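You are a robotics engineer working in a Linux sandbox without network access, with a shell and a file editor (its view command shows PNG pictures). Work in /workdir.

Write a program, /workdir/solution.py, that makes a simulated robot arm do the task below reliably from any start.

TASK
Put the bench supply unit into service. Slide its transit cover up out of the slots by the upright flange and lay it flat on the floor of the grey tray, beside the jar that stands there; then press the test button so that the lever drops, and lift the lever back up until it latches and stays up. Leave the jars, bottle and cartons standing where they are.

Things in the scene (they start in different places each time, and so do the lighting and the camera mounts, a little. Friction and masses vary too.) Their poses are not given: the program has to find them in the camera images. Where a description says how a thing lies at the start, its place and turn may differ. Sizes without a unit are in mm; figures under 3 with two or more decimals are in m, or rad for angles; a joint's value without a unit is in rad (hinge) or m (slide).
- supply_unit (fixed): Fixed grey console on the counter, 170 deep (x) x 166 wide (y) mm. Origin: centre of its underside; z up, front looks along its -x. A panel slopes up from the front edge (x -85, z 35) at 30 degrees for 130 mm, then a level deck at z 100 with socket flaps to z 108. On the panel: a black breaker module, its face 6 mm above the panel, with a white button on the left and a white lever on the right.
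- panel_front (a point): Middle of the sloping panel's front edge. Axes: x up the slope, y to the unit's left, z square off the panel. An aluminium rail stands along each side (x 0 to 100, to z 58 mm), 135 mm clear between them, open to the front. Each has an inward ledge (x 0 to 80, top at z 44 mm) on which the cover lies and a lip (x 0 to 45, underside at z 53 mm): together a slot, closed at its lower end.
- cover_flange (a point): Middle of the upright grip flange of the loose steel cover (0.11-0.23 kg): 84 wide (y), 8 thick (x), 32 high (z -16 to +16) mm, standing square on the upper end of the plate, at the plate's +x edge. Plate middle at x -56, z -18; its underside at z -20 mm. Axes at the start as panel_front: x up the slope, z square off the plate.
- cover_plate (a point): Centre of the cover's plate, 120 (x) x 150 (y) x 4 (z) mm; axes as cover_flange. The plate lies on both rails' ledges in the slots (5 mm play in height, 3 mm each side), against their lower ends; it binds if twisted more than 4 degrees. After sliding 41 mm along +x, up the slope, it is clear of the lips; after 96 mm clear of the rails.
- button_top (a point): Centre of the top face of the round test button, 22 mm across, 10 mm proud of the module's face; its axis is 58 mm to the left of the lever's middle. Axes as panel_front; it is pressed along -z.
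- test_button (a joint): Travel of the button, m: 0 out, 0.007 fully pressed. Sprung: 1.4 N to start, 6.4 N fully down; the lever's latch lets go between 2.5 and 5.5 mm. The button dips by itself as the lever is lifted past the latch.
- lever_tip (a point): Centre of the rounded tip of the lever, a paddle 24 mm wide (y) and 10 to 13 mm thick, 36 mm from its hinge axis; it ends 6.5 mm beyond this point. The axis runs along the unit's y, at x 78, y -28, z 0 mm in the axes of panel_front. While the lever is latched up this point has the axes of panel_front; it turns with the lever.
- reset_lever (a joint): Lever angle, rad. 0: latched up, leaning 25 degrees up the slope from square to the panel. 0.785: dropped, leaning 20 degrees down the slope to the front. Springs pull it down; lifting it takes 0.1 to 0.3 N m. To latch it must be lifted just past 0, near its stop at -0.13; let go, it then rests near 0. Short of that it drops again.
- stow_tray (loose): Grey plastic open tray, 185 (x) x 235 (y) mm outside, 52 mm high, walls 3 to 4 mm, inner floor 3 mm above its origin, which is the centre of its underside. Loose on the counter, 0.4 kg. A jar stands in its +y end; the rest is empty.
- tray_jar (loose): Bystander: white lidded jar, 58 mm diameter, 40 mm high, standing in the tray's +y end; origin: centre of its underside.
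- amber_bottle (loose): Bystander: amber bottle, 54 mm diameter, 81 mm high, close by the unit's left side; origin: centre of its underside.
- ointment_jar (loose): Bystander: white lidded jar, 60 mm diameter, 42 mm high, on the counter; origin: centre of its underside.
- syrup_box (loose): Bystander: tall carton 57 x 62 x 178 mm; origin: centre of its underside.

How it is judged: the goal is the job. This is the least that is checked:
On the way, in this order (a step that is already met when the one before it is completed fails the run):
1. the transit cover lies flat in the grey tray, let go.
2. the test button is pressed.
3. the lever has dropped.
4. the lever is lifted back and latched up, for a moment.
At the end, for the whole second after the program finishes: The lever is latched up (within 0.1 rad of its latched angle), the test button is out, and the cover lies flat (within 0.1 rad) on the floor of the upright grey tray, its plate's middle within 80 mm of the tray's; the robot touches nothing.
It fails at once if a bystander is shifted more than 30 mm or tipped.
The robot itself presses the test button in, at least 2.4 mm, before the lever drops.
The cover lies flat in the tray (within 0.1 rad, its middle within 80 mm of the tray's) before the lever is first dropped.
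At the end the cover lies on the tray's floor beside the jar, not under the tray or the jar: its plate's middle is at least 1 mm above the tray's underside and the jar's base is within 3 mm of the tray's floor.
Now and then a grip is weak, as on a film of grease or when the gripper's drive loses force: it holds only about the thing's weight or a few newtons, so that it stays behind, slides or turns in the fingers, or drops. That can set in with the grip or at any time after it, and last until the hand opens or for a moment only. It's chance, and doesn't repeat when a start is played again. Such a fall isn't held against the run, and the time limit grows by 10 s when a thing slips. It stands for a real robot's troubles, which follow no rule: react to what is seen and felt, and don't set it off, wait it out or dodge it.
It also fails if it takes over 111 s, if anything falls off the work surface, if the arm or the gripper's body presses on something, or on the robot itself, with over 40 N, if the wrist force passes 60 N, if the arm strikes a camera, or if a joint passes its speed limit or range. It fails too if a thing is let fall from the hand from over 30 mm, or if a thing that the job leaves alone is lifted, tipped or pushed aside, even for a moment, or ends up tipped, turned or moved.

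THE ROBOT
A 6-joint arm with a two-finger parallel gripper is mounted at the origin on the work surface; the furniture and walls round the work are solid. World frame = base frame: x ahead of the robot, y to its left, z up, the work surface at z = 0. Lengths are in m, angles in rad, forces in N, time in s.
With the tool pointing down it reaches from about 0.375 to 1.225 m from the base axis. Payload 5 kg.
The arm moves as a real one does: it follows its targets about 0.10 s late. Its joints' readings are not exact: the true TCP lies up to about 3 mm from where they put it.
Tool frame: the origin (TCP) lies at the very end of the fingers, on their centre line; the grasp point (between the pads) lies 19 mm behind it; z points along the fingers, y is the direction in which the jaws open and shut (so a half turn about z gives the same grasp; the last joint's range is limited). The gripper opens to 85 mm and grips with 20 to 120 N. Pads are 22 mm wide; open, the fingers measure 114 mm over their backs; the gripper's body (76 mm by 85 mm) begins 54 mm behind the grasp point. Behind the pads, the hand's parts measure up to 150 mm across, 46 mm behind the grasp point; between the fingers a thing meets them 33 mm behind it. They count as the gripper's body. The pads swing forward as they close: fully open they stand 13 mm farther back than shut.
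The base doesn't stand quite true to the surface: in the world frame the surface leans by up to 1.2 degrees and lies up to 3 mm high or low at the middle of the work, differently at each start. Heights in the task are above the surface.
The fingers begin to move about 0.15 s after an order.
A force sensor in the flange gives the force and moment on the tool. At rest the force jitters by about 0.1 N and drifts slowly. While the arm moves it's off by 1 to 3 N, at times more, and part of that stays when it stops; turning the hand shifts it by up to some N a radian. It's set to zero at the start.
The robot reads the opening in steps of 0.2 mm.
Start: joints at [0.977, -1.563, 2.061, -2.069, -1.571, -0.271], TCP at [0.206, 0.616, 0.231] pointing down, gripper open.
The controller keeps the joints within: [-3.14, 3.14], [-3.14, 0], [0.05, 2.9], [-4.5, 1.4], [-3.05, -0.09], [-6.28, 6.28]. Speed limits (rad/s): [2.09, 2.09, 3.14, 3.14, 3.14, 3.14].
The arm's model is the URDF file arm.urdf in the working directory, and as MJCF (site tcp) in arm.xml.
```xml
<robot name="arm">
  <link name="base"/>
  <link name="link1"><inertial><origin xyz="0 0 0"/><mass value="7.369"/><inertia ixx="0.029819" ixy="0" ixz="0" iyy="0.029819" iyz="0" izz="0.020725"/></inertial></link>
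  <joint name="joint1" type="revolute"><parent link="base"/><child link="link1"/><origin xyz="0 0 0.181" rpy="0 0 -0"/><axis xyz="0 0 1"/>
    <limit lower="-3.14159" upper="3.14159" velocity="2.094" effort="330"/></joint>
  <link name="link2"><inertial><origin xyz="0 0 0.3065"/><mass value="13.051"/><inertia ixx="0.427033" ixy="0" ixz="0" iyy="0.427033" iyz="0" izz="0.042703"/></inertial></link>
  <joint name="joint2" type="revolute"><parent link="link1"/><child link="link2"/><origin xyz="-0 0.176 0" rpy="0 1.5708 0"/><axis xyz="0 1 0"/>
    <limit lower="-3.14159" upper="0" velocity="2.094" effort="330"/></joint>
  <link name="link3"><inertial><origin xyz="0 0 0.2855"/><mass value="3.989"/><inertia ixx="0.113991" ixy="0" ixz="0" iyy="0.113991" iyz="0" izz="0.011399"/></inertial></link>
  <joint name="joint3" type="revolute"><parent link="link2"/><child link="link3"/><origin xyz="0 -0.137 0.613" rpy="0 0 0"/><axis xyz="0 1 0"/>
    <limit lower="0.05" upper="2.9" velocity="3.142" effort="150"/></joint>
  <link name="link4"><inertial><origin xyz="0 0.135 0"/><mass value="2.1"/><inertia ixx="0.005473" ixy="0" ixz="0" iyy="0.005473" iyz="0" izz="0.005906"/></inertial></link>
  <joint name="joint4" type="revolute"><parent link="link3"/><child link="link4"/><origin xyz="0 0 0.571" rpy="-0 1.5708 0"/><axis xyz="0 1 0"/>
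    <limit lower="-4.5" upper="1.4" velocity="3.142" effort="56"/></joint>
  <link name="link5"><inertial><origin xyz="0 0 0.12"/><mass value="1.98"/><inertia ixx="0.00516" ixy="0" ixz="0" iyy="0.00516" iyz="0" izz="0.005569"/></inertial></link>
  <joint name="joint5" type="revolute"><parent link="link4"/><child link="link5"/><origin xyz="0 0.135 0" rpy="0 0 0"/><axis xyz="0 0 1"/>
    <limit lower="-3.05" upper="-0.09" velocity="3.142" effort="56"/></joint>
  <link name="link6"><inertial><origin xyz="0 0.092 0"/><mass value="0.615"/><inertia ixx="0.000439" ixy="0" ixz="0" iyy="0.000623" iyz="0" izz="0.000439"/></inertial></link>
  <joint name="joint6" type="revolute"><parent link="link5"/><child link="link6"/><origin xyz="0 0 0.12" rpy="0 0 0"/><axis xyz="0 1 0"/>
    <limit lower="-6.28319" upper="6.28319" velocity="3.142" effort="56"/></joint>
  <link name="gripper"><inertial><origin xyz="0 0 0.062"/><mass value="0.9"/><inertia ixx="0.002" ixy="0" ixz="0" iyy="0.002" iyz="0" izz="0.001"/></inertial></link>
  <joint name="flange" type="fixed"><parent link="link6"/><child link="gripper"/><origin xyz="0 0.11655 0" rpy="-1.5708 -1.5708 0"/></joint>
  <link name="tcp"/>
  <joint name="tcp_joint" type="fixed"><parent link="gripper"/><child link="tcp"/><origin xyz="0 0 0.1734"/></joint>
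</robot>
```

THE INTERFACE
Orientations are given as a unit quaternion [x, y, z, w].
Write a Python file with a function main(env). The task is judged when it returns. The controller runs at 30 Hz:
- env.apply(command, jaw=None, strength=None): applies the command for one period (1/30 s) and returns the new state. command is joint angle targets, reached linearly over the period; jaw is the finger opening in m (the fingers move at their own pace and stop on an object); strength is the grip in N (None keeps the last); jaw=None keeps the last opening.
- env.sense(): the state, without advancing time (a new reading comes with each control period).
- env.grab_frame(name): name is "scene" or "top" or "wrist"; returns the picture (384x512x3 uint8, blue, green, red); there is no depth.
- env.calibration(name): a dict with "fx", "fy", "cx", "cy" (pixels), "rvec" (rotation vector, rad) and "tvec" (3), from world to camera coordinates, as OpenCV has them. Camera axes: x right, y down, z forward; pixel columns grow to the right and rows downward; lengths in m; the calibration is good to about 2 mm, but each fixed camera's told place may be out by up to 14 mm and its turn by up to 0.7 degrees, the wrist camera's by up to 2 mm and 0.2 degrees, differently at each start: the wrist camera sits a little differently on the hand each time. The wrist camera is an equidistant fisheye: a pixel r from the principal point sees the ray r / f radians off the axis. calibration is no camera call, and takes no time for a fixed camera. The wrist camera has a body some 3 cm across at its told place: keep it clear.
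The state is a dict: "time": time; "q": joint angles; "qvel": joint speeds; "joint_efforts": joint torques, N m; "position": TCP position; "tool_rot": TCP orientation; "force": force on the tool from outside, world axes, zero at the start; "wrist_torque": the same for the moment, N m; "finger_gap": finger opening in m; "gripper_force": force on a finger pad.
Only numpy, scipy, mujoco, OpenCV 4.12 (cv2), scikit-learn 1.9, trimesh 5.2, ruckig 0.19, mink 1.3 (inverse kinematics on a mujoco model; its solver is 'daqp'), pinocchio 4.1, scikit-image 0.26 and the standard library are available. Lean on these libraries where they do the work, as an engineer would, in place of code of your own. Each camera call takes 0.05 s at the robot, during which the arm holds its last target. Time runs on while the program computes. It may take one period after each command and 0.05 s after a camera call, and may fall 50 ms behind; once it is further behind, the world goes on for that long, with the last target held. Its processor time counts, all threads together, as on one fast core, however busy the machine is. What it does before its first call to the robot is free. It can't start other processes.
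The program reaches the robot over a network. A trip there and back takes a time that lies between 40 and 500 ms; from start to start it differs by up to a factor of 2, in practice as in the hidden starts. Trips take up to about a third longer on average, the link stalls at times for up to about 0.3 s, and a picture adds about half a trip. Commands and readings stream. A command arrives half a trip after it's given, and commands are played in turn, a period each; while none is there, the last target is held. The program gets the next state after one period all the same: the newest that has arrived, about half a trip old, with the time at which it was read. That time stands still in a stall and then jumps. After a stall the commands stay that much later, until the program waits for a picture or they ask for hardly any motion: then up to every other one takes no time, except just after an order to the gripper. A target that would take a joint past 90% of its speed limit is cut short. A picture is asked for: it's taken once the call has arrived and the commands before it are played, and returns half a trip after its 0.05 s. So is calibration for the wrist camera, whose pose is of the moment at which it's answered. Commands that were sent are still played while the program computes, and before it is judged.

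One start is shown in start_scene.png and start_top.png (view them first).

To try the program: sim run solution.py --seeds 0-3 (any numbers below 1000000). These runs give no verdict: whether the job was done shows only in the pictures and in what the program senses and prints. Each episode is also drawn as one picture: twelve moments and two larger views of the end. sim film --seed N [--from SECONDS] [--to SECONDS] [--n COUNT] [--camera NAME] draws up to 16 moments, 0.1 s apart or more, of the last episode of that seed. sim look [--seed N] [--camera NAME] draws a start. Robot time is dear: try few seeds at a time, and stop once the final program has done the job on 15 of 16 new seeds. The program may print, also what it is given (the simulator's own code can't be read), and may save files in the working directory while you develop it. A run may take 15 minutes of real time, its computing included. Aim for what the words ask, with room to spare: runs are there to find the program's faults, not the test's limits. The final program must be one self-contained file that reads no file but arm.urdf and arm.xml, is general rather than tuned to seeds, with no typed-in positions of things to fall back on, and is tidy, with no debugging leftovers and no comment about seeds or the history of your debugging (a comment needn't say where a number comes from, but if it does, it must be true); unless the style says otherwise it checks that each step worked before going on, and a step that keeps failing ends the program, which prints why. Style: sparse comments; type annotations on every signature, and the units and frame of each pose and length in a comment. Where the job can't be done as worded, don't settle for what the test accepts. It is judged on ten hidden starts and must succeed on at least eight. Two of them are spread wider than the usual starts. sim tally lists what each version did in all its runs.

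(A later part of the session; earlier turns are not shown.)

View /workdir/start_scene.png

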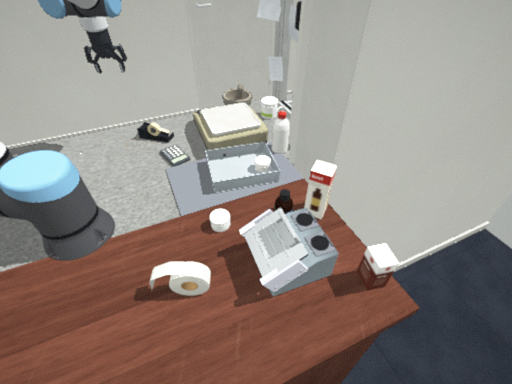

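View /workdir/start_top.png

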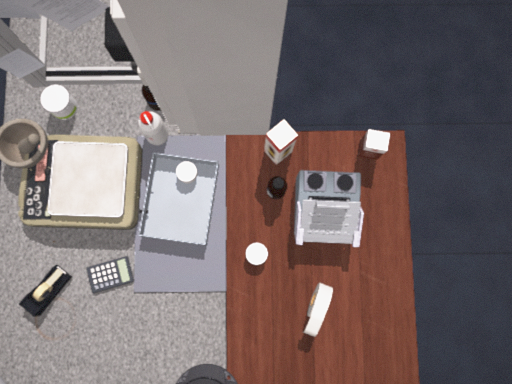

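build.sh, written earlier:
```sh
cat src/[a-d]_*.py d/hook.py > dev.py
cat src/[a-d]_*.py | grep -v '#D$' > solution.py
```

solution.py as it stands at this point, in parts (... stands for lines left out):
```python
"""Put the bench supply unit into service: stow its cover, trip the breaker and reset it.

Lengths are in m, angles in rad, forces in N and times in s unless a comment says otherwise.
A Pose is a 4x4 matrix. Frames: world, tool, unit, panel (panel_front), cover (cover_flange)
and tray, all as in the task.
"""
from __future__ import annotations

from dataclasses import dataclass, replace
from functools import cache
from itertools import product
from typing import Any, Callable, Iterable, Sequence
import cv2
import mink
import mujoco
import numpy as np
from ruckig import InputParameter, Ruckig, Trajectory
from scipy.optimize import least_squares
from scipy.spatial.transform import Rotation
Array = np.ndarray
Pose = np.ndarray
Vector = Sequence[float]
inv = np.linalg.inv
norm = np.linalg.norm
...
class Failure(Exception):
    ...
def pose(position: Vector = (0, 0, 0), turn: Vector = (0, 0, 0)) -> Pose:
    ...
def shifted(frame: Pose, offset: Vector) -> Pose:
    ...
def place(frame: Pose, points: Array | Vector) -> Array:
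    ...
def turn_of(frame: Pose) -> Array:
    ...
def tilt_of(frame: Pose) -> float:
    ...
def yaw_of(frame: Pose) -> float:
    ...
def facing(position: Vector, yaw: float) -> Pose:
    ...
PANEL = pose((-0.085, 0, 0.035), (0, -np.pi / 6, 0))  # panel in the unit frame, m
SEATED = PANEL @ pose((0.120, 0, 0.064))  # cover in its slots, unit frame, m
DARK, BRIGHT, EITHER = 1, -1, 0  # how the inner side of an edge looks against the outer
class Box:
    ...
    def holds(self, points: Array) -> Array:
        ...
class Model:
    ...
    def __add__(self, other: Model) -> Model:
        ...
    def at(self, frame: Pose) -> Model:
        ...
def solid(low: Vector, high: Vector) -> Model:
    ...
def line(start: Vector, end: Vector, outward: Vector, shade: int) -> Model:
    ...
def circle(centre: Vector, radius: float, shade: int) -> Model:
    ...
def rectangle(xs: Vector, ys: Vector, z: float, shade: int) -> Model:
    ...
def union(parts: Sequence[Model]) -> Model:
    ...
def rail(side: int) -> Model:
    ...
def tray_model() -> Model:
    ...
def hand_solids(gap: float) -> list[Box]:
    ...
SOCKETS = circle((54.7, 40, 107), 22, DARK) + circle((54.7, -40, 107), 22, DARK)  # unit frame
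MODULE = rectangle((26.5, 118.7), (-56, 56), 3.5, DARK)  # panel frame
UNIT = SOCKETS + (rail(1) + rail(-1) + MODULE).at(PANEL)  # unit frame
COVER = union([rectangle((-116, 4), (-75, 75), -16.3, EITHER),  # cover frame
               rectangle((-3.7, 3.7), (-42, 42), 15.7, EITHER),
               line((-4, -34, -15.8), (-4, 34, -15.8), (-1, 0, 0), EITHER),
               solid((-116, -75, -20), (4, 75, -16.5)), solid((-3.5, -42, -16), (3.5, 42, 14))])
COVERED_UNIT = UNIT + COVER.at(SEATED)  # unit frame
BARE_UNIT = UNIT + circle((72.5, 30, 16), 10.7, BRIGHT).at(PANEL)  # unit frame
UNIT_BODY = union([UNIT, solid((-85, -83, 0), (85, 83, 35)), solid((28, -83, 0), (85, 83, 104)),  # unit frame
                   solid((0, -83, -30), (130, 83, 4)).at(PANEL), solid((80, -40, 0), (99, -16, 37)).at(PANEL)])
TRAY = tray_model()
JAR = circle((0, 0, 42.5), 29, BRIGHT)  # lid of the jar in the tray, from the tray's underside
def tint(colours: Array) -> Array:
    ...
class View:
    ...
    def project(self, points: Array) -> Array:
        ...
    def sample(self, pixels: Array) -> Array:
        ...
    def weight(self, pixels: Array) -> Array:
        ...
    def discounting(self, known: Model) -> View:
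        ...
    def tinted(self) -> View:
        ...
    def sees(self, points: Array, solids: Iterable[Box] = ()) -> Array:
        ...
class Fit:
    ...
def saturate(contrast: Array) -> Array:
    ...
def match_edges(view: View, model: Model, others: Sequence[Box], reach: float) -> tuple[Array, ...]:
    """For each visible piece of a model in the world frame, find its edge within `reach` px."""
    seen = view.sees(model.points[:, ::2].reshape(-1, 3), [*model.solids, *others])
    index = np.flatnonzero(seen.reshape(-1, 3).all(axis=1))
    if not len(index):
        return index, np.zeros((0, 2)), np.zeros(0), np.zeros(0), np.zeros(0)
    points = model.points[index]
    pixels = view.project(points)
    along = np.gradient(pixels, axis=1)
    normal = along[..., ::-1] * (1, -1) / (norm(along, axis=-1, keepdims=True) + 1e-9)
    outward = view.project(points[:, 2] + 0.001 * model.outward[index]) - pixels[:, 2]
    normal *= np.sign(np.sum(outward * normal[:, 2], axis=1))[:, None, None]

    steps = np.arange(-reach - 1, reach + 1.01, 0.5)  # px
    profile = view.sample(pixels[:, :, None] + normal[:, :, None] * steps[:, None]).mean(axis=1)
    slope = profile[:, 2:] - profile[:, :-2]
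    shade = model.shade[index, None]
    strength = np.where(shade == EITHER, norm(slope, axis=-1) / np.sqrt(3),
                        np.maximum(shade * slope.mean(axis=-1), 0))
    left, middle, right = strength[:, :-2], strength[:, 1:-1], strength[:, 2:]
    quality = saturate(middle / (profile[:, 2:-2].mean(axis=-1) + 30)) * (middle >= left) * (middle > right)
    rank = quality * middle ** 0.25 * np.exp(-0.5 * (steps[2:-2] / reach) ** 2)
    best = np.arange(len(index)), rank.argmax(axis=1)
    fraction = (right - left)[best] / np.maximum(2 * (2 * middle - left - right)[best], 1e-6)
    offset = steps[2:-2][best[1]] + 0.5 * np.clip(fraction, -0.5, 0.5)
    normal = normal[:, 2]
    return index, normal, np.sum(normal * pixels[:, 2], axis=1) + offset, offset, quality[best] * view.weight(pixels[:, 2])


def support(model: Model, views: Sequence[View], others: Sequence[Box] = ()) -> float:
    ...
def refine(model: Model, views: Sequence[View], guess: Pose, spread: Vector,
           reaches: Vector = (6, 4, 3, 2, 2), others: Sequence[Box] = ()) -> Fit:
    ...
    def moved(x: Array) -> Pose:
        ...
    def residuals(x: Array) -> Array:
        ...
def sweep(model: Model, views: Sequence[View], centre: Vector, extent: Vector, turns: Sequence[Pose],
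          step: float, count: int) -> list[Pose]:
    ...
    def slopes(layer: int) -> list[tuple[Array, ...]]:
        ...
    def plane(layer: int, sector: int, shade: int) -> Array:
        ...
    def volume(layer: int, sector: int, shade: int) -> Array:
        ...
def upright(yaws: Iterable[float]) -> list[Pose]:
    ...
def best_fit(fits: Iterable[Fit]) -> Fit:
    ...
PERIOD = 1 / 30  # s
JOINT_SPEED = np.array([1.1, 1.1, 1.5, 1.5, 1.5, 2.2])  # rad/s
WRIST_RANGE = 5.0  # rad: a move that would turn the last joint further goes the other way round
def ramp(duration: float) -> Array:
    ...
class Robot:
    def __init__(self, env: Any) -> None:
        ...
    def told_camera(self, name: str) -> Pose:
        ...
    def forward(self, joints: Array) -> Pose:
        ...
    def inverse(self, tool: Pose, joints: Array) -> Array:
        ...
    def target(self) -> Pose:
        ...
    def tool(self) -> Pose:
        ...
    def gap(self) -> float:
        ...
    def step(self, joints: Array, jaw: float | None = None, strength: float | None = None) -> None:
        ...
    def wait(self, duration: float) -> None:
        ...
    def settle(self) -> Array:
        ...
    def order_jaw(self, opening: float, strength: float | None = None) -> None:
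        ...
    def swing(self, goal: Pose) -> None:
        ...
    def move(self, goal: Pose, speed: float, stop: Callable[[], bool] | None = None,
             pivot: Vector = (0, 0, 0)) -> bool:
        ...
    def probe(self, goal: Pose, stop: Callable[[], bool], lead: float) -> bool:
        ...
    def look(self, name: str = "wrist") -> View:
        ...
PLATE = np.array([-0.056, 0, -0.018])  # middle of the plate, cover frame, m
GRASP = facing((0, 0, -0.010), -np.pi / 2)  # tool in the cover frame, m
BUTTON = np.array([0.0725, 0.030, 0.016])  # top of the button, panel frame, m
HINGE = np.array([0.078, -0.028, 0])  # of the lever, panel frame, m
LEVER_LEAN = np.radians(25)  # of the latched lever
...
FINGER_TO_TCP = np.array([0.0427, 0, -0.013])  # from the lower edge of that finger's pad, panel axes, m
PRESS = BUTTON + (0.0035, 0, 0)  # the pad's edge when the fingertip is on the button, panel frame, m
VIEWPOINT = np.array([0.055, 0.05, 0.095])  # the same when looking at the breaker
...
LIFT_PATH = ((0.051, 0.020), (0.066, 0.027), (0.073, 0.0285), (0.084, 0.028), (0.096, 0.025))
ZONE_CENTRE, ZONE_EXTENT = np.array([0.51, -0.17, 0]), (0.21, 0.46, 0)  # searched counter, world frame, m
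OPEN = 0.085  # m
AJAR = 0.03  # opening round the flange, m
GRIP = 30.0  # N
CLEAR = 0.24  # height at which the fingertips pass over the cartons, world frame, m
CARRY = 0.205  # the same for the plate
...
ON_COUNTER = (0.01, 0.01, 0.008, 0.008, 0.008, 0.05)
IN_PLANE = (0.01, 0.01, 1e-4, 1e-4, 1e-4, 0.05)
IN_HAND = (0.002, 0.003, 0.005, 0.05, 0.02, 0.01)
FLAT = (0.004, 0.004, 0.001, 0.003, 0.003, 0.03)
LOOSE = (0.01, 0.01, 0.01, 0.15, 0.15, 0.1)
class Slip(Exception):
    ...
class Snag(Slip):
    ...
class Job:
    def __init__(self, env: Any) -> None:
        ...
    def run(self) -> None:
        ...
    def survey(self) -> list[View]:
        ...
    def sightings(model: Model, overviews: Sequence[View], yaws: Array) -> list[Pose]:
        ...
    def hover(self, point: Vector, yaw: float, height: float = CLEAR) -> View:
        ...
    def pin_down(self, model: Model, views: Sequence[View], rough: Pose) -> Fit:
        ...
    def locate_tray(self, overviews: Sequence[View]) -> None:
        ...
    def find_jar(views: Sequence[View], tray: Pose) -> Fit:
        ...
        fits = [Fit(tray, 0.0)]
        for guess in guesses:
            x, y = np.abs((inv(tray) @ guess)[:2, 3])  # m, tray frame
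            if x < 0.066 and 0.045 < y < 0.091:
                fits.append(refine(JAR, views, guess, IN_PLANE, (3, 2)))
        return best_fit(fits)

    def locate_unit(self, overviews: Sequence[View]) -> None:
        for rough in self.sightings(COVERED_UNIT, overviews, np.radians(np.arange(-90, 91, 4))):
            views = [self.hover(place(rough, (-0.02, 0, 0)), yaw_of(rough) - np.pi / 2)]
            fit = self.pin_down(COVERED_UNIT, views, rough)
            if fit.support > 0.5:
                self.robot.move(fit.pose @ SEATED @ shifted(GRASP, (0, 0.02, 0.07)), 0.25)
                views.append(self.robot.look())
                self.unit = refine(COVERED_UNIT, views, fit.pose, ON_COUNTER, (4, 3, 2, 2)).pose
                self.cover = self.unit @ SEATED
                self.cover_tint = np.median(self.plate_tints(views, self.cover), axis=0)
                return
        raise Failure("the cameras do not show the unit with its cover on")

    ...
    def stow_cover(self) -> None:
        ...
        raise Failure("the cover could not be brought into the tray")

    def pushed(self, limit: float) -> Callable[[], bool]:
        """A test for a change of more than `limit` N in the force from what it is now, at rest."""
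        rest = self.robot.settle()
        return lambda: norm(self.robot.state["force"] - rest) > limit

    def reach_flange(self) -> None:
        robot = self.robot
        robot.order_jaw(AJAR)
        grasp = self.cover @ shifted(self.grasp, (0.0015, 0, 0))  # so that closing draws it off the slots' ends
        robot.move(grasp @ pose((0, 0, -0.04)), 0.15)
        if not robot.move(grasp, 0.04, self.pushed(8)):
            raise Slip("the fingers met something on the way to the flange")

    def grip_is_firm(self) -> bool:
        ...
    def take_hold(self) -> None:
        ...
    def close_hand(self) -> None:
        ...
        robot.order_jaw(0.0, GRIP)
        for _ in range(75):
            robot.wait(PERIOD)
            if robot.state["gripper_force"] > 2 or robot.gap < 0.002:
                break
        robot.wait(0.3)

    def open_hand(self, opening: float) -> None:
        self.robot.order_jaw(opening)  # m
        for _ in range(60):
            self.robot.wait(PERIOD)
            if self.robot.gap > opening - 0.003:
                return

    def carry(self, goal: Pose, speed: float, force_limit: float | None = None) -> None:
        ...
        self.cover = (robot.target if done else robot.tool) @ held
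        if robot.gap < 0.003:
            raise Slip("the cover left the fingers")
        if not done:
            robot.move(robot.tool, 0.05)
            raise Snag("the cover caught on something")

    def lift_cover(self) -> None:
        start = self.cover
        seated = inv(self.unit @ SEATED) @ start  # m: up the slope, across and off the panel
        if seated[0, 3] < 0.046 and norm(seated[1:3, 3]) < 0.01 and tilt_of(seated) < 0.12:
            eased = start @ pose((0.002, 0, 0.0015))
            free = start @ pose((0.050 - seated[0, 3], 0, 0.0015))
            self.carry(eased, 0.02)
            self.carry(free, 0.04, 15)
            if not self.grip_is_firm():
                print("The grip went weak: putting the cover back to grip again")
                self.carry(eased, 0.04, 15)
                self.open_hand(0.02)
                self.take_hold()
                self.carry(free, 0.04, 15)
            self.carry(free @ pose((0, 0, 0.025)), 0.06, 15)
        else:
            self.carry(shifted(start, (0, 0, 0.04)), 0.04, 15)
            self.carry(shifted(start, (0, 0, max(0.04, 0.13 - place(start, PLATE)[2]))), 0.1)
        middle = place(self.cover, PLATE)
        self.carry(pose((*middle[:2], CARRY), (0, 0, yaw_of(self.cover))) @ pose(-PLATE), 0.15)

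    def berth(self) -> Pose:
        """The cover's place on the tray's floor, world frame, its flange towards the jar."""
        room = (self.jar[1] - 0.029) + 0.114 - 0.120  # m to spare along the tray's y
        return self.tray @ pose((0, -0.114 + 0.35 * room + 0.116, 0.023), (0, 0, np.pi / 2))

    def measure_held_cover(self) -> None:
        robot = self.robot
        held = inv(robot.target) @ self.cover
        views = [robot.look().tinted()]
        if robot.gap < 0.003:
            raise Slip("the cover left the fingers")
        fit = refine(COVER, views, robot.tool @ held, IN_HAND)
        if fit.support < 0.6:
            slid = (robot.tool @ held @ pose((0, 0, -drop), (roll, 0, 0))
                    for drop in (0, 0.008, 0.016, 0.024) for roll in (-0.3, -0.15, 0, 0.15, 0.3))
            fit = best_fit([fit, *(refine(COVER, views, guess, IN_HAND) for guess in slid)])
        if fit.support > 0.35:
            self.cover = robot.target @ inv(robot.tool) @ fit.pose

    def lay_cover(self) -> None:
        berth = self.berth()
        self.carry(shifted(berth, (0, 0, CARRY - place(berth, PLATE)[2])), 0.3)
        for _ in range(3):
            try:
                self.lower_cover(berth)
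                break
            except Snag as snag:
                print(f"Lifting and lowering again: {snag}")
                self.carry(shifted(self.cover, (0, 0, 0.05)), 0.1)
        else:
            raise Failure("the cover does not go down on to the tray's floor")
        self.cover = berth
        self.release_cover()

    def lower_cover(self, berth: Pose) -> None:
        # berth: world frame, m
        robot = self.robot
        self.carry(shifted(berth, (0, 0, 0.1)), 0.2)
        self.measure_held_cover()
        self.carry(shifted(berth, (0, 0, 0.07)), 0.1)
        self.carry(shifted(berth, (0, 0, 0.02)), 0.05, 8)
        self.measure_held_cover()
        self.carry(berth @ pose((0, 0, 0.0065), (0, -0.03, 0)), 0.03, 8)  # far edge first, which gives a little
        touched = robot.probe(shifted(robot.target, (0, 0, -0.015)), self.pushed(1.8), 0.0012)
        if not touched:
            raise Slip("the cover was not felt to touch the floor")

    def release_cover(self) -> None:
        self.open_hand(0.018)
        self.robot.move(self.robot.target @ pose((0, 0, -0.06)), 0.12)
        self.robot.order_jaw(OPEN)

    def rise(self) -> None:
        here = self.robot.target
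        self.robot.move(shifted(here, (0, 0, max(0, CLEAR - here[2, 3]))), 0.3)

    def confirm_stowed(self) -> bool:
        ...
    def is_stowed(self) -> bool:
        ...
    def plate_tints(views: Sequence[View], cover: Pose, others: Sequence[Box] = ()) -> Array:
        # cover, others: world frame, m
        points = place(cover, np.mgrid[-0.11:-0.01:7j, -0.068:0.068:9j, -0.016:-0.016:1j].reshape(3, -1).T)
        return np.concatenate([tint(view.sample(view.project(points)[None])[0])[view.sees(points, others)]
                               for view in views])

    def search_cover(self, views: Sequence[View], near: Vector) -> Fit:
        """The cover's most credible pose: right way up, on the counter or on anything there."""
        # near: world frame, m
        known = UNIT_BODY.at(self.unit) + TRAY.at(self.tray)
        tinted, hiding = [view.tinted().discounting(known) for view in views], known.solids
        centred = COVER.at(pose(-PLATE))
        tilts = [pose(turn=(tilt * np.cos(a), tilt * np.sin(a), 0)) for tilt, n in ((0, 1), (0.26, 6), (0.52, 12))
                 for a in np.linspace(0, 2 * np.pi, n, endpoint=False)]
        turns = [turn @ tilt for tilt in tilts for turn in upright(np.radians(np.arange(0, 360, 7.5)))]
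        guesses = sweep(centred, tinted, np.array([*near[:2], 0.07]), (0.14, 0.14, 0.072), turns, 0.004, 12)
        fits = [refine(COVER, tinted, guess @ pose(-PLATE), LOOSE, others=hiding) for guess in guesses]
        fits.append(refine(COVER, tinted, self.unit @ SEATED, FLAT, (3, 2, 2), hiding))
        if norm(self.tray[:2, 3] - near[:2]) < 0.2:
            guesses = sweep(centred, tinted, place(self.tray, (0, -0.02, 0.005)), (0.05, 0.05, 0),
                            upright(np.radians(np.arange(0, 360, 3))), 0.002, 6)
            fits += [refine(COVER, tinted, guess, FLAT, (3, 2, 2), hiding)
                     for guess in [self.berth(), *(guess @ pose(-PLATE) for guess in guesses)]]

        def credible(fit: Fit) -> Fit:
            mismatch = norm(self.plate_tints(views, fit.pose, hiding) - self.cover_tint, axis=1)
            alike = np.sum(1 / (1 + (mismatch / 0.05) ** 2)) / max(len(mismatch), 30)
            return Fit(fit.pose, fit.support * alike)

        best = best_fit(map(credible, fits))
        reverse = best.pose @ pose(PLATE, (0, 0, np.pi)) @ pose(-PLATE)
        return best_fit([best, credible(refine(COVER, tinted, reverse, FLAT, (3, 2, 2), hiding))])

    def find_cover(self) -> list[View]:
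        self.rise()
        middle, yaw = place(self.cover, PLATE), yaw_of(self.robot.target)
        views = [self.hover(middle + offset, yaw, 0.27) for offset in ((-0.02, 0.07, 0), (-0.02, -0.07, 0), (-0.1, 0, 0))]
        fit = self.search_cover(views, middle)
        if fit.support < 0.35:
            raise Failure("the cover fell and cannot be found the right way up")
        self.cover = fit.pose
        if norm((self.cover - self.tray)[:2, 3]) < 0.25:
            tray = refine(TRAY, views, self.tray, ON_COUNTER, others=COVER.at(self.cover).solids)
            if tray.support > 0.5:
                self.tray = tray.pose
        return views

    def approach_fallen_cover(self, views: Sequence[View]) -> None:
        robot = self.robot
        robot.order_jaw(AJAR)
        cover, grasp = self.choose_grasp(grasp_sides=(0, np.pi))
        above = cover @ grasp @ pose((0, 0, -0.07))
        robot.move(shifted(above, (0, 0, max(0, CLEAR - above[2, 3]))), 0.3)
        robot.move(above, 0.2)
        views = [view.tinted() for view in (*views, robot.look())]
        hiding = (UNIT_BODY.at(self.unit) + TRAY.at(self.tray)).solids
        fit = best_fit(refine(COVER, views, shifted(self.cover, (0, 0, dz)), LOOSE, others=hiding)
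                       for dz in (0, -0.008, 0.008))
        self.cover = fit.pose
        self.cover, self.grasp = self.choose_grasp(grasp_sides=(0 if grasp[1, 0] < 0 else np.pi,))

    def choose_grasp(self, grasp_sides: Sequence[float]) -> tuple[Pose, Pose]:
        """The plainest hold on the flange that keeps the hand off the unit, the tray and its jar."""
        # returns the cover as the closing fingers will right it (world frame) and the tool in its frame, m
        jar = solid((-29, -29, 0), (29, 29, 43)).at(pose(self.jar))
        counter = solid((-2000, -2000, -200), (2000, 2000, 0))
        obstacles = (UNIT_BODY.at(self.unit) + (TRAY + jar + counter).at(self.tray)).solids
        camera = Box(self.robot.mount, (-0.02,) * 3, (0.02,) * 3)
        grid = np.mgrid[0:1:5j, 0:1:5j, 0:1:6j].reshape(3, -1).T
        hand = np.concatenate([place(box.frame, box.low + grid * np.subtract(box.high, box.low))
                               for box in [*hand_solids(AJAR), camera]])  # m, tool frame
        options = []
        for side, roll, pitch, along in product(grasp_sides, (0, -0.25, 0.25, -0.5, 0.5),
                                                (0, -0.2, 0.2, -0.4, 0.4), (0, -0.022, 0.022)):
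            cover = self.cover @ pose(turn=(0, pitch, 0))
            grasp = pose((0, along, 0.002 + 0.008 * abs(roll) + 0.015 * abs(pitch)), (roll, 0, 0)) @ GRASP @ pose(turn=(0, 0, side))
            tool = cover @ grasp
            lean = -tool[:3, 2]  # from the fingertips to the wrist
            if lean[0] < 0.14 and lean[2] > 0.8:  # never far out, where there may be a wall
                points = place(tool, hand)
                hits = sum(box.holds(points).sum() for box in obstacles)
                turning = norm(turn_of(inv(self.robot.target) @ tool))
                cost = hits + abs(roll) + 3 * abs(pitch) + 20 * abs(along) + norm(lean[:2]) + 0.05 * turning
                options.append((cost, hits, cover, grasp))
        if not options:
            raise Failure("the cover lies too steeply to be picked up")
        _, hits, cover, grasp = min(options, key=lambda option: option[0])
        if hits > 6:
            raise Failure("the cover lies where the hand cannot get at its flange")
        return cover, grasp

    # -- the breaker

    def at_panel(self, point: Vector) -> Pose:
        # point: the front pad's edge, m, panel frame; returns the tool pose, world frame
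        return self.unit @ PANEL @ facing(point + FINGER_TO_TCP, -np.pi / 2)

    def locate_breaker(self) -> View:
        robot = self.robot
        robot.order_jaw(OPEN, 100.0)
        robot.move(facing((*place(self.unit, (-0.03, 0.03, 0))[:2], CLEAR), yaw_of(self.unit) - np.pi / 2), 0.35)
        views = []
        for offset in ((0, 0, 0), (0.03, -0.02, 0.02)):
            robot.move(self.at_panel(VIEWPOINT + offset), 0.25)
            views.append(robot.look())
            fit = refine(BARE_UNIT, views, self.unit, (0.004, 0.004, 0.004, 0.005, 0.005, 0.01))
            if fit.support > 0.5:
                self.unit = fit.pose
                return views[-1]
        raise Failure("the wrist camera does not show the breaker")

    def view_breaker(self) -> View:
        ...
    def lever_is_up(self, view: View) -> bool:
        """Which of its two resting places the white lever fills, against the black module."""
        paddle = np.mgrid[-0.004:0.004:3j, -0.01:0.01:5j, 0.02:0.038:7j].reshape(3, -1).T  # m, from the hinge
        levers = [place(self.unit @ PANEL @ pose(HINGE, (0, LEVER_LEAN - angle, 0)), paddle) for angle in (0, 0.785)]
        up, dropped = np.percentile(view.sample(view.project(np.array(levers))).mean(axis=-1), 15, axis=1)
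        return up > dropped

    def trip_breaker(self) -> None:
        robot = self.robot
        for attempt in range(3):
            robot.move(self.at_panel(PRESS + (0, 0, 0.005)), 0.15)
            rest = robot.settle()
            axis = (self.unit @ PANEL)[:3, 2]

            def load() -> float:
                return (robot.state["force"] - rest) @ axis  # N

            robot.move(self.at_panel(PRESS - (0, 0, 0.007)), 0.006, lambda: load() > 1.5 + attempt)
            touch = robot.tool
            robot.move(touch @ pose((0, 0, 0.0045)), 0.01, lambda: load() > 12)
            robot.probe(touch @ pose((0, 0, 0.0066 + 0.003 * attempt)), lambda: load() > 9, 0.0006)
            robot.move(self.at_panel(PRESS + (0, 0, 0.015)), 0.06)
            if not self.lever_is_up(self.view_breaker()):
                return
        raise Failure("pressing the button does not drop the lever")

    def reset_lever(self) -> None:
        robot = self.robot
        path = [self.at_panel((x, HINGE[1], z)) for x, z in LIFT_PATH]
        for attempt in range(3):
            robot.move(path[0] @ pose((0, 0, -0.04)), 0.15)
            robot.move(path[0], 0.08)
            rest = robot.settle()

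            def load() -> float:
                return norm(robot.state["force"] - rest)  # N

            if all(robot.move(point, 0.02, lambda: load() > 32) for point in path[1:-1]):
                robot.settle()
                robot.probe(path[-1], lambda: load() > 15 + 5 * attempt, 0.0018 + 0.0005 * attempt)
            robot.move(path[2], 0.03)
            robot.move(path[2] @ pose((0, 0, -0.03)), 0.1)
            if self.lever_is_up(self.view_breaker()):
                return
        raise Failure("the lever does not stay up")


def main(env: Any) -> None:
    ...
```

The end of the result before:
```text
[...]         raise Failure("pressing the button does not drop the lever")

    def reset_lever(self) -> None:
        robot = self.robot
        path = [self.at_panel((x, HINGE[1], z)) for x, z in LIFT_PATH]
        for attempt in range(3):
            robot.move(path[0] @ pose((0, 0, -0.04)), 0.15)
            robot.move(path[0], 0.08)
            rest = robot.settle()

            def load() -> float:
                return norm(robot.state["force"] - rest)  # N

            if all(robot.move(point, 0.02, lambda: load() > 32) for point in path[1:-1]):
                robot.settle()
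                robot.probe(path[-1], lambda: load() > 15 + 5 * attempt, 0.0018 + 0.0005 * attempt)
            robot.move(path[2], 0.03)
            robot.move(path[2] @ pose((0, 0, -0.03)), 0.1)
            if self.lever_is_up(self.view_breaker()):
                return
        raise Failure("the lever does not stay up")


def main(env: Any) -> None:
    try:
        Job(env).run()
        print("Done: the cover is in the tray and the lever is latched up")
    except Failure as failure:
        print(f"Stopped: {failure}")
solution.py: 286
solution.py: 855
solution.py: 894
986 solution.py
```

```bash
cd /workdir; python - <<'E'
def rep(a,b):
    global s
    assert a in s,a
    s=s.replace(a,b)
s=open('src/d_job.py').read()
rep("""        views = [self.hover(middle + offset, yaw, 0.27) for offset in ((-0.02, 0.07, 0), (-0.02, -0.07, 0), (-0.1, 0, 0))]
""","""        offsets = ((-0.02, 0.07, 0), (-0.02, -0.07, 0), (-0.1, 0, 0))  # m, world frame
        views = [self.hover(middle + offset, yaw, 0.27) for offset in offsets]
""")
rep("""            grasp = pose((0, along, 0.002 + 0.008 * abs(roll) + 0.015 * abs(pitch)), (roll, 0, 0)) @ GRASP @ pose(turn=(0, 0, side))
""","""            raised = 0.002 + 0.008 * abs(roll) + 0.015 * abs(pitch)  # m, keeps the fingertips off the plate
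            grasp = pose((0, along, raised), (roll, 0, 0)) @ GRASP @ pose(turn=(0, 0, side))
""")
def com(sig,c):
    rep(sig+"\n",sig+"\n        # "+c+"\n")
com("    def locate_unit(self, overviews: Sequence[View]) -> None:","offsets: m, unit frame for the first look, cover frame for the second")
com("    def reach_flange(self) -> None:","grasp: tool pose, world frame, m; shifted along the cover's x so that closing draws it off the slots' ends")
rep("  # so that closing draws it off the slots' ends\n","\n")
com("    def lift_cover(self) -> None:","start, eased, free: cover poses, world frame, m; seated: the same from its place in the slots")
rep("  # m: up the slope, across and off the panel","")
com("    def measure_held_cover(self) -> None:","held: cover in the tool frame, m; drop: m along the cover's -z")
rep("""        berth = self.berth()
        self.carry(shifted(berth, (0, 0, CARRY""","""        berth = self.berth()  # world frame, m
        self.carry(shifted(berth, (0, 0, CARRY""")
rep("        # berth: world frame, m\n","        # berth and the heights above it: world frame, m\n")
rep("self.robot.move(self.robot.target @ pose((0, 0, -0.06)), 0.12)","self.robot.move(self.robot.target @ pose((0, 0, -0.06)), 0.12)  # m, tool frame")
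rep("        here = self.robot.target\n","        here = self.robot.target  # world frame, m\n")
rep("        # cover, others: world frame, m\n","        # cover, others: world frame, m; the grid is in the cover frame\n")
rep("        # near: world frame, m\n","        # near, guesses, fits: world frame, m\n")
rep("above = cover @ grasp @ pose((0, 0, -0.07))","above = cover @ grasp @ pose((0, 0, -0.07))  # tool pose, world frame, m")
rep("        jar = solid((-29, -29, 0), (29, 29, 43)).at(pose(self.jar))","        jar = solid((-29, -29, 0), (29, 29, 43)).at(pose(self.jar))  # mm, tray frame, as is the counter")
rep("(-0.02,) * 3, (0.02,) * 3)","(-0.02,) * 3, (0.02,) * 3)  # m, camera frame")
com("    def locate_breaker(self) -> View:","offsets: m, unit frame on the way there, then panel frame")
com("    def trip_breaker(self) -> None:","touch: tool pose at first contact, world frame, m; the stroke from there is along the tool's z")
com("    def reset_lever(self) -> None:","path: tool poses, world frame, m; the approach and retreat are along the tool's z")
rep("def open_hand(self, opening: float) -> None:\n        self.robot.order_jaw(opening)  # m","def open_hand(self, opening: float) -> None:\n        self.robot.order_jaw(opening)  # opening: m")
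open('src/d_job.py','w').write(s)
s=open('src/b_vision.py').read()
rep("""    return index, normal, np.sum(normal * pixels[:, 2], axis=1) + offset, offset, quality[best] * view.weight(pixels[:, 2])""","""    target = np.sum(normal * pixels[:, 2], axis=1) + offset  # px along the normal
    return index, normal, target, offset, quality[best] * view.weight(pixels[:, 2])""")
open('src/b_vision.py','w').write(s)
s=open('src/a_geom.py').read()
rep("A Pose is a 4x4 matrix. Frames: world, tool, unit, panel (panel_front), cover (cover_flange)\nand tray, all as in the task.","A Pose is a 4x4 matrix. Frames: world, tool, unit, panel (panel_front), cover (cover_flange)\nand tray, all as in the task. `a @ pose(d)` moves a in its own frame, `shifted(a, d)` in its parent's.")
open('src/a_geom.py','w').write(s)
E
sh build.sh; awk 'length>120{print FILENAME": "FNR}' solution.py; grep -n "note\|#D" solution.py; sed -n '1,/- the job/p' solution.py
```

```text
"""Put the bench supply unit into service: stow its cover, trip the breaker and reset it.

Lengths are in m, angles in rad, forces in N and times in s unless a comment says otherwise.
A Pose is a 4x4 matrix. Frames: world, tool, unit, panel (panel_front), cover (cover_flange)
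and tray, all as in the task. `a @ pose(d)` moves a in its own frame, `shifted(a, d)` in its parent's.
"""
from __future__ import annotations

from dataclasses import dataclass, replace
from functools import cache
from itertools import product
from typing import Any, Callable, Iterable, Sequence

import cv2
import mink
import mujoco
import numpy as np
from ruckig import InputParameter, Ruckig, Trajectory
from scipy.optimize import least_squares
from scipy.spatial.transform import Rotation

Array = np.ndarray
Pose = np.ndarray
Vector = Sequence[float]
inv = np.linalg.inv
norm = np.linalg.norm
cv2.setNumThreads(1)


class Failure(Exception):
    """A step that could not be completed."""


def pose(position: Vector = (0, 0, 0), turn: Vector = (0, 0, 0)) -> Pose:
    # position: m, turn: rotation vector in rad, both in the parent frame
    result = np.eye(4)
    result[:3, :3] = Rotation.from_rotvec(turn).as_matrix()
    result[:3, 3] = position
    return result


def shifted(frame: Pose, offset: Vector) -> Pose:
    # offset: m, in the frame that `frame` is given in
    return pose(offset) @ frame


def place(frame: Pose, points: Array | Vector) -> Array:
    # points: m, from `frame` into its parent
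    return np.asarray(points) @ frame[:3, :3].T + frame[:3, 3]


def turn_of(frame: Pose) -> Array:
    return Rotation.from_matrix(frame[:3, :3]).as_rotvec()


def tilt_of(frame: Pose) -> float:
    return float(np.arccos(np.clip(frame[2, 2], -1, 1)))


def yaw_of(frame: Pose) -> float:
    return float(np.arctan2(frame[1, 0], frame[0, 0]))


def facing(position: Vector, yaw: float) -> Pose:
    # tool pose pointing along the parent's -z; position: m, yaw: rad, of the camera's side
    return pose(position, (0, 0, yaw)) @ pose(turn=(np.pi, 0, 0))


PANEL = pose((-0.085, 0, 0.035), (0, -np.pi / 6, 0))  # panel in the unit frame, m
SEATED = PANEL @ pose((0.120, 0, 0.064))  # cover in its slots, unit frame, m


# ---------------------------------------------------------------- edge models

DARK, BRIGHT, EITHER = 1, -1, 0  # how the inner side of an edge looks against the outer


@dataclass
class Box:
    frame: Pose  # in the owner's frame, m
    low: Vector  # corners in `frame`, m
    high: Vector

    def holds(self, points: Array) -> Array:
        local = place(inv(self.frame), points)  # points: m, the owner's frame
        return np.all((local > self.low) & (local < self.high), axis=-1)


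@dataclass
class Model:
    points: Array  # (pieces, 5, 3): short pieces of edge, model frame, m
    outward: Array  # (pieces, 3): direction from the inner to the outer side, model frame
    shade: Array  # (pieces,): DARK, BRIGHT or EITHER
    solids: list[Box]  # what hides edges, model frame

    def __add__(self, other: Model) -> Model:
        return Model(np.concatenate([self.points, other.points]),
                     np.concatenate([self.outward, other.outward]),
                     np.concatenate([self.shade, other.shade]), self.solids + other.solids)

    def at(self, frame: Pose) -> Model:
        # frame: the model in its new parent frame, m
        return Model(place(frame, self.points), self.outward @ frame[:3, :3].T, self.shade,
                     [replace(box, frame=frame @ box.frame) for box in self.solids])


def solid(low: Vector, high: Vector) -> Model:
    # corners: mm, model frame
    box = Box(np.eye(4), np.minimum(low, high) / 1000, np.maximum(low, high) / 1000)
    return Model(np.zeros((0, 5, 3)), np.zeros((0, 3)), np.zeros(0), [box])


def line(start: Vector, end: Vector, outward: Vector, shade: int) -> Model:
    # start, end: mm, model frame
    count = max(1, round(norm(np.subtract(end, start)) / 15))
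    points = np.linspace(start, end, 5 * count + 2)[1:-1].reshape(count, 5, 3) / 1000
    return Model(points, np.tile(outward, (count, 1)).astype(float), np.full(count, shade), [])


def circle(centre: Vector, radius: float, shade: int) -> Model:
    # centre, radius: mm, model frame, square to its z
    angle = np.linspace(0, 2 * np.pi, 60, endpoint=False).reshape(12, 5)
    radial = np.stack([np.cos(angle), np.sin(angle), 0 * angle], axis=-1)
    return Model((centre + radius * radial) / 1000, radial[:, 2], np.full(12, shade), [])


def rectangle(xs: Vector, ys: Vector, z: float, shade: int) -> Model:
    # xs, ys: (low, high), z: mm, model frame
    return union([line((x, ys[0], z), (x, ys[1], z), (s, 0, 0), shade) for x, s in zip(xs, (-1, 1))]
                 + [line((xs[0], y, z), (xs[1], y, z), (0, s, 0), shade) for y, s in zip(ys, (-1, 1))])


def union(parts: Sequence[Model]) -> Model:
    return sum(parts[1:], parts[0])


def rail(side: int) -> Model:
    # mm, panel frame
    return union([line((2, 83.7 * side, 57.7), (98, 83.7 * side, 57.7), (0, side, 0), BRIGHT),
                  line((1, 67.5 * side, 58), (44, 67.5 * side, 58), (0, -side, 0), BRIGHT),
                  line((0, 68 * side, 58), (0, 81 * side, 58), (-1, 0, 0), BRIGHT),
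                  line((44.5, 68 * side, 58), (44.5, 77 * side, 58), (1, 0, 0), BRIGHT),
                  solid((0, 78 * side, 0), (100, 83 * side, 57)),
                  solid((0, 67.5 * side, 53), (44, 78 * side, 57)),
                  solid((0, 67.5 * side, 40), (80, 78 * side, 44))])


def tray_model() -> Model:
    # mm, tray frame
    walls = [solid((89 * s, -117, 0), (92 * s, 117, 51)) + solid((-92, 114 * s, 0), (92, 117 * s, 51))
             for s in (-1, 1)]
    return union([rectangle((-92.5, 92.5), (-117.5, 117.5), 51.5, EITHER),
                  rectangle((-89, 89), (-114, 114), 51.5, DARK),
                  rectangle((-89, 89), (-114, 114), 3, BRIGHT), *walls])


def hand_solids(gap: float) -> list[Box]:
    # gap: finger opening, m; the boxes are in the tool frame
    half = gap * 500  # mm
    tip = -13 * (gap / 0.085) ** 2  # mm
    parts = [solid((-39, -44, -170), (39, 44, -78))]
    for side in (-1, 1):
        parts += [solid((-13, (half - 2) * side, -60), (13, (half + 17) * side, tip + 3)),
                  solid((-16, half * side, -60), (16, (half + 36) * side, tip - 32)),
                  solid((-22, 0.5 * half * side, -100), (22, (half + 40) * side, tip - 46))]
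    return union(parts).solids


# Models in mm. The sizes that the task leaves out were measured in wrist pictures.
SOCKETS = circle((54.7, 40, 107), 22, DARK) + circle((54.7, -40, 107), 22, DARK)  # unit frame
MODULE = rectangle((26.5, 118.7), (-56, 56), 3.5, DARK)  # panel frame
UNIT = SOCKETS + (rail(1) + rail(-1) + MODULE).at(PANEL)  # unit frame
COVER = union([rectangle((-116, 4), (-75, 75), -16.3, EITHER),  # cover frame
               rectangle((-3.7, 3.7), (-42, 42), 15.7, EITHER),
               line((-4, -34, -15.8), (-4, 34, -15.8), (-1, 0, 0), EITHER),
               solid((-116, -75, -20), (4, 75, -16.5)), solid((-3.5, -42, -16), (3.5, 42, 14))])
COVERED_UNIT = UNIT + COVER.at(SEATED)  # unit frame
BARE_UNIT = UNIT + circle((72.5, 30, 16), 10.7, BRIGHT).at(PANEL)  # unit frame
UNIT_BODY = union([UNIT, solid((-85, -83, 0), (85, 83, 35)), solid((28, -83, 0), (85, 83, 104)),  # unit frame
                   solid((0, -83, -30), (130, 83, 4)).at(PANEL), solid((80, -40, 0), (99, -16, 37)).at(PANEL)])
TRAY = tray_model()
JAR = circle((0, 0, 42.5), 29, BRIGHT)  # lid of the jar in the tray, from the tray's underside


# ---------------------------------------------------------------- vision

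def tint(colours: Array) -> Array:
    level = np.log(colours + 10)
    return level - level.mean(axis=-1, keepdims=True)


@dataclass
class View:
    image: Array  # BGR, float32
    camera: Pose  # world frame, m
    focal: Array  # px
    centre: Array  # px
    fisheye: bool
    solids: list[Box]  # the hand, world frame
    novelty: Array | None = None  # per pixel: low where an edge is already accounted for

    def project(self, points: Array) -> Array:
        # points: m, world frame; returns px
        local = (points - self.camera[:3, 3]) @ self.camera[:3, :3]
        if self.fisheye:
            radius = np.hypot(local[..., 0], local[..., 1]) + 1e-12
            scale = np.arctan2(radius, local[..., 2]) / radius
        else:
            scale = 1 / np.maximum(local[..., 2], 1e-6)
        return local[..., :2] * scale[..., None] * self.focal + self.centre

    def sample(self, pixels: Array) -> Array:
        grid = pixels.reshape(len(pixels), -1, 2).astype(np.float32)
        colours = cv2.remap(self.image, grid, None, cv2.INTER_LINEAR, borderMode=cv2.BORDER_REPLICATE)
        return colours.reshape(*pixels.shape[:-1], 3)

    def weight(self, pixels: Array) -> Array:
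        if self.novelty is None:
            return np.ones(pixels.shape[:-1], np.float32)
        column, row = np.moveaxis(np.round(pixels).astype(int), -1, 0)
        return self.novelty[row.clip(0, len(self.novelty) - 1), column.clip(0, self.novelty.shape[1] - 1)]

    def discounting(self, known: Model) -> View:
        """The view with little weight on the edges of a model in the world frame."""
        novelty = np.ones(self.image.shape[:2], np.float32)
        for piece in self.project(known.points[self.sees(known.points[:, 2], known.solids)]):
            cv2.polylines(novelty, [np.round(piece).astype(np.int32)], False, 0.35, 4)
        return replace(self, novelty=novelty)

    def tinted(self) -> View:
        """The view with shadows weakened and tints strengthened, which tells greys apart."""
        level = np.log(self.image + 10).mean(axis=-1, keepdims=True) - np.log(128)
        return replace(self, image=128 * np.exp(0.6 * level + 0.5 * np.tanh(10 * tint(self.image))).astype(np.float32))

    def sees(self, points: Array, solids: Iterable[Box] = ()) -> Array:
        # points: (n, 3), m, world frame, as are the solids
        pixels = self.project(points)
        seen = np.all((pixels > 4) & (pixels < np.array(self.image.shape[1::-1]) - 5), axis=1)
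        for box in [*self.solids, *solids]:
            local = inv(box.frame)
            start = place(local, points)
            ray = place(local, self.camera[:3, 3]) - start + 1e-12
            a, b = (box.low - start) / ray, (box.high - start) / ray
            enter = np.maximum(np.minimum(a, b).max(axis=1), 0)
            leave = np.minimum(np.maximum(a, b).min(axis=1), 1)
            seen &= (leave - enter) * norm(ray, axis=1) < 0.001
        return seen


@dataclass
class Fit:
    pose: Pose  # model in the world frame, m
    support: float  # share of the visible edge pieces that were found where the pose puts them


def saturate(contrast: Array) -> Array:
    return contrast ** 2 / (contrast ** 2 + 0.025 ** 2)


def match_edges(view: View, model: Model, others: Sequence[Box], reach: float) -> tuple[Array, ...]:
    """For each visible piece of a model in the world frame, find its edge within `reach` px."""
    seen = view.sees(model.points[:, ::2].reshape(-1, 3), [*model.solids, *others])
    index = np.flatnonzero(seen.reshape(-1, 3).all(axis=1))
    if not len(index):
        return index, np.zeros((0, 2)), np.zeros(0), np.zeros(0), np.zeros(0)
    points = model.points[index]
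    pixels = view.project(points)
    along = np.gradient(pixels, axis=1)
    normal = along[..., ::-1] * (1, -1) / (norm(along, axis=-1, keepdims=True) + 1e-9)
    outward = view.project(points[:, 2] + 0.001 * model.outward[index]) - pixels[:, 2]
    normal *= np.sign(np.sum(outward * normal[:, 2], axis=1))[:, None, None]

    steps = np.arange(-reach - 1, reach + 1.01, 0.5)  # px
    profile = view.sample(pixels[:, :, None] + normal[:, :, None] * steps[:, None]).mean(axis=1)
    slope = profile[:, 2:] - profile[:, :-2]
    shade = model.shade[index, None]
    strength = np.where(shade == EITHER, norm(slope, axis=-1) / np.sqrt(3),
                        np.maximum(shade * slope.mean(axis=-1), 0))
    left, middle, right = strength[:, :-2], strength[:, 1:-1], strength[:, 2:]
    quality = saturate(middle / (profile[:, 2:-2].mean(axis=-1) + 30)) * (middle >= left) * (middle > right)
    rank = quality * middle ** 0.25 * np.exp(-0.5 * (steps[2:-2] / reach) ** 2)
    best = np.arange(len(index)), rank.argmax(axis=1)
    fraction = (right - left)[best] / np.maximum(2 * (2 * middle - left - right)[best], 1e-6)
    offset = steps[2:-2][best[1]] + 0.5 * np.clip(fraction, -0.5, 0.5)
    normal = normal[:, 2]
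    target = np.sum(normal * pixels[:, 2], axis=1) + offset  # px along the normal
    return index, normal, target, offset, quality[best] * view.weight(pixels[:, 2])


def support(model: Model, views: Sequence[View], others: Sequence[Box] = ()) -> float:
    # model, others: world frame
    found = [match_edges(view, model, others, 2.0) for view in views]
    scores = np.concatenate([quality * np.exp(-0.5 * offset ** 2) for *_, offset, quality in found])
    return float(scores.sum() / max(len(scores), 0.3 * len(model.shade) * len(views)))


def refine(model: Model, views: Sequence[View], guess: Pose, spread: Vector,
           reaches: Vector = (6, 4, 3, 2, 2), others: Sequence[Box] = ()) -> Fit:
    """Fit a model's pose to the edges in the views."""
    # guess, others: world frame; spread: doubt along (m) and about (rad) the model's x, y, z
    spread = np.asarray(spread)
    change = np.zeros(6)  # in units of spread

    def moved(x: Array) -> Pose:
        return guess @ pose(x[:3] * spread[:3], x[3:] * spread[3:])

    def residuals(x: Array) -> Array:
        frame, parts = moved(x), [x]
        for view, (index, normal, target, _, quality) in zip(views, found):
            error = np.sum(view.project(place(frame, model.points[index, 2])) * normal, axis=1) - target
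            parts.append(2 * quality * error / np.sqrt(1 + (error / (0.35 * reach)) ** 2))
        return np.concatenate(parts)

    for reach in reaches:
        found = [match_edges(view, model.at(moved(change)), others, reach) for view in views]
        change = least_squares(residuals, change, method="lm", max_nfev=30, diff_step=1e-4).x
    return Fit(moved(change), support(model.at(moved(change)), views, others))


def sweep(model: Model, views: Sequence[View], centre: Vector, extent: Vector, turns: Sequence[Pose],
          step: float, count: int) -> list[Pose]:
    """The `count` distinct poses on a grid at which a model's edges agree best with the views."""
    # centre, extent (half sizes), step: m, world frame; turns: the orientations to try
    cell = step * np.array([1, 1, 2])
    half = (np.asarray(extent) / cell).astype(int)
    size = 2 * half + 1
    pad = int(norm(model.points, axis=-1).max() / step) + 2
    xs, ys = (centre[i] + step * np.arange(-half[i] - pad, half[i] + pad + 1) for i in (0, 1))
    mean = np.full((1, 3), 1 / 3)

    @cache
    def slopes(layer: int) -> list[tuple[Array, ...]]:
        grid = np.stack(np.broadcast_arrays(xs[:, None], ys, centre[2] + layer * cell[2]), axis=-1)
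        result = []
        for view in views:
            pixels = view.project(grid)
            flat = cv2.GaussianBlur(np.log(view.sample(pixels) + 30), (0, 0), 0.6)
            result.append((*np.gradient(flat, axis=(0, 1)), view.weight(pixels)))
        return result

    @cache
    def plane(layer: int, sector: int, shade: int) -> Array:
        c, s, total = float(np.cos(sector * np.pi / 12)), float(np.sin(sector * np.pi / 12)), 0
        for dx, dy, weight in slopes(layer):
            across, along = c * dx + s * dy, c * dy - s * dx
            across = cv2.transform(np.abs(across) if shade == EITHER else shade * across, mean)
            clean = np.maximum(across - 1.5 * cv2.transform(np.abs(along), mean), 0)
            total = total + weight * clean / (clean + 0.03)
        return (cv2.GaussianBlur(total, (0, 0), 0.7) * (100 / len(views))).astype(np.int16)

    @cache
    def volume(layer: int, sector: int, shade: int) -> Array:
        return np.stack([plane(layer + k, sector, shade) for k in range(-half[2], half[2] + 1)])

    peaks = []
    for turn in turns:
        cells = np.round(place(turn, model.points[:, 2]) / cell).astype(int) + (pad, pad, 0)
        outward = place(turn, model.outward)
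        sectors = np.round(np.arctan2(outward[:, 1], outward[:, 0]) * 12 / np.pi).astype(int)
        score = np.zeros((size[2], size[0], size[1]), np.int16)
        for (i, j, layer), sector, shade in zip(cells.tolist(), sectors.tolist(), model.shade.tolist()):
            score += volume(layer, sector % (24 if shade else 12), shade)[:, i:i + size[0], j:j + size[1]]
        for _ in range(max(2, count // len(turns) + 1)):
            k, i, j = np.unravel_index(score.argmax(), score.shape)
            peaks.append((score[k, i, j], centre + ((i, j, k) - half) * cell, turn))
            score[:, max(i - 2, 0):i + 3, max(j - 2, 0):j + 3] = 0

    poses: list[Pose] = []
    for _, position, turn in sorted(peaks, key=lambda peak: -peak[0]):
        if len(poses) < count and not any(norm(kept[:3, 3] - position) < 2.9 * step
                                          and norm(kept[:3, :3] - turn[:3, :3]) < 0.2 for kept in poses):
            poses.append(shifted(turn, position))
    return poses


def upright(yaws: Iterable[float]) -> list[Pose]:
    return [pose(turn=(0, 0, yaw)) for yaw in yaws]


def best_fit(fits: Iterable[Fit]) -> Fit:
    return max(fits, key=lambda fit: fit.support)


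# ---------------------------------------------------------------- robot

PERIOD = 1 / 30  # s
JOINT_SPEED = np.array([1.1, 1.1, 1.5, 1.5, 1.5, 2.2])  # rad/s
WRIST_RANGE = 5.0  # rad: a move that would turn the last joint further goes the other way round


def ramp(duration: float) -> Array:
    """Progress from 0 to 1 per period, smooth, no faster than 1 / duration."""
    duration = max(duration, 1e-3)
    request, profile = InputParameter(1), Trajectory(1)
    request.target_position = [duration]
    request.max_velocity, request.max_acceleration, request.max_jerk = [1.0], [3.0], [20.0]
    Ruckig(1).calculate(request, profile)
    times = np.minimum(np.arange(PERIOD, profile.duration + PERIOD, PERIOD), profile.duration)
    return np.array([profile.at_time(t)[0][0] for t in times]) / duration


class Robot:
    def __init__(self, env: Any) -> None:
        self.model = mink.Configuration(mujoco.MjModel.from_xml_path("arm.xml"))
        self.task = mink.FrameTask("tcp", "site", position_cost=1.0, orientation_cost=1.0)
        self.env = env
        self.state = env.sense()
        self.joints = np.array(self.state["q"])  # last command, rad
        self.lenses = {name: env.calibration(name) for name in ("top", "wrist")}
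        self.mount = inv(self.target) @ self.told_camera("wrist")  # camera in the tool frame, m

    def told_camera(self, name: str) -> Pose:
        lens = self.lenses[name]
        return inv(pose(np.ravel(lens["tvec"]), np.ravel(lens["rvec"])))

    def forward(self, joints: Array) -> Pose:
        self.model.update(joints)
        return self.model.get_transform_frame_to_world("tcp", "site").as_matrix()

    def inverse(self, tool: Pose, joints: Array) -> Array:
        # tool: world frame, m; joints: where the search starts, rad
        self.model.update(joints)
        self.task.set_target(mink.SE3.from_matrix(tool))
        for _ in range(60):
            if np.abs(self.task.compute_error(self.model)).max() < 1e-5:
                low, high = self.model.model.jnt_range.T
                if np.any((self.model.q < low + 0.01) | (self.model.q > high - 0.01)):
                    break
                return self.model.q.copy()
            change = mink.solve_ik(self.model, [self.task], 1.0, "daqp", 1e-6, limits=[])
            self.model.integrate_inplace(change / max(1.0, np.abs(change).max() / 0.3), 1.0)
        raise Failure(f"the tool cannot reach {tool[:3, 3].round(3)}")

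    @property
    def target(self) -> Pose:
        return self.forward(self.joints)  # commanded tool pose, world frame, m

    @property
    def tool(self) -> Pose:
        return self.forward(self.state["q"])  # measured tool pose, world frame, m

    @property
    def gap(self) -> float:
        return self.state["finger_gap"]  # m

    def step(self, joints: Array, jaw: float | None = None, strength: float | None = None) -> None:
        self.joints = joints
        self.state = self.env.apply(joints, jaw, strength)

    def wait(self, duration: float) -> None:
        for _ in range(round(duration / PERIOD)):
            self.step(self.joints)

    def settle(self) -> Array:
        """Wait until the readings show the arm at rest on its target; returns the force, world frame."""
        forces = []
        for _ in range(60):
            self.step(self.joints)
            if np.abs(self.state["q"] - self.joints).max() < 1e-3 and np.abs(self.state["qvel"]).max() < 0.015:
                forces.append(self.state["force"])
            if len(forces) == 4:
                return np.mean(forces[1:], axis=0)
        return np.array(self.state["force"])

    def order_jaw(self, opening: float, strength: float | None = None) -> None:
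        self.step(self.joints, opening, strength)  # opening: m

    def swing(self, goal: Pose) -> None:
        """Swing round the base, straight in the joints."""
        # goal: tool pose, world frame, m
        start, guess = self.joints, self.joints.copy()
        here = self.target
        swing = np.arctan2(goal[1, 3], goal[0, 3]) - np.arctan2(here[1, 3], here[0, 3])
        guess[0] += swing
        guess[5] += (swing + yaw_of(here) - yaw_of(goal) + np.pi) % (2 * np.pi) - np.pi
        end = self.inverse(goal, guess)
        for u in ramp(max(np.max(np.abs(end - start) / JOINT_SPEED), 0.3)):
            self.step(start + u * (end - start))

    def move(self, goal: Pose, speed: float, stop: Callable[[], bool] | None = None,
             pivot: Vector = (0, 0, 0)) -> bool:
        """Move `pivot` along a straight line; returns False if `stop` ended the move."""
        # goal: tool pose, world frame, m; speed: m/s; pivot: tool frame, m
        start, end = self.target @ pose(pivot), goal @ pose(pivot)
        shift = end[:3, 3] - start[:3, 3]
        lean = Rotation.align_vectors(end[:3, 2], start[:3, 2])[0].as_rotvec()  # world frame
        spin = yaw_of(inv(pose(turn=lean) @ start) @ end)  # about the fingers
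        if abs(self.joints[5] + spin) > WRIST_RANGE and self.joints[5] * spin > 0 and abs(spin) > 0.3:
            spin -= np.copysign(2 * np.pi, spin)
        for u in ramp(max(norm(shift) / speed, norm(lean) / 0.8, abs(spin) / 1.7)):
            tool = pose(turn=u * lean) @ start @ pose(turn=(0, 0, u * spin))
            tool[:3, 3] = start[:3, 3] + u * shift
            self.step(self.inverse(tool @ inv(pose(pivot)), self.joints))
            if stop is not None and stop():
                return False
        return True

    def probe(self, goal: Pose, stop: Callable[[], bool], lead: float) -> bool:
        """Creep towards `goal` until `stop` or until held up; returns False if neither happened.

        The command stays within `lead` of the measured position, which bounds the force
        however late the readings come.
        """
        # goal: tool pose, world frame, m; lead: m
        start = self.target
        shift = goal[:3, 3] - start[:3, 3]
        length = norm(shift)
        direction = shift / length
        sent = [0.0]  # m along the way, per period
        while True:
            reached = (self.tool[:3, 3] - start[:3, 3]) @ direction
            if stop() or (len(sent) > 40 and sent[-1] - sent[-40] < 0.1 * lead):
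                self.move(shifted(start, min(reached, sent[-1]) * direction), 0.02)
                return True
            if reached > length - 0.0003:
                return False
            sent.append(np.clip(reached + lead, sent[-1], min(sent[-1] + 3 * lead * PERIOD, length)))
            self.step(self.inverse(shifted(start, sent[-1] * direction), self.joints))

    def look(self, name: str = "wrist") -> View:
        on_hand = name == "wrist"
        self.wait(0.3 if on_hand else 0)
        image = cv2.GaussianBlur(self.env.grab_frame(name).astype(np.float32), (0, 0), 0.6)
        self.state = self.env.sense()
        lens, tool = self.lenses[name], self.tool
        return View(image, tool @ self.mount if on_hand else self.told_camera(name),
                    np.array([lens["fx"], lens["fy"]]), np.array([lens["cx"], lens["cy"]]), on_hand,
                    [replace(box, frame=tool) for box in hand_solids(self.gap)] if on_hand else [])


# ---------------------------------------------------------------- the job
```

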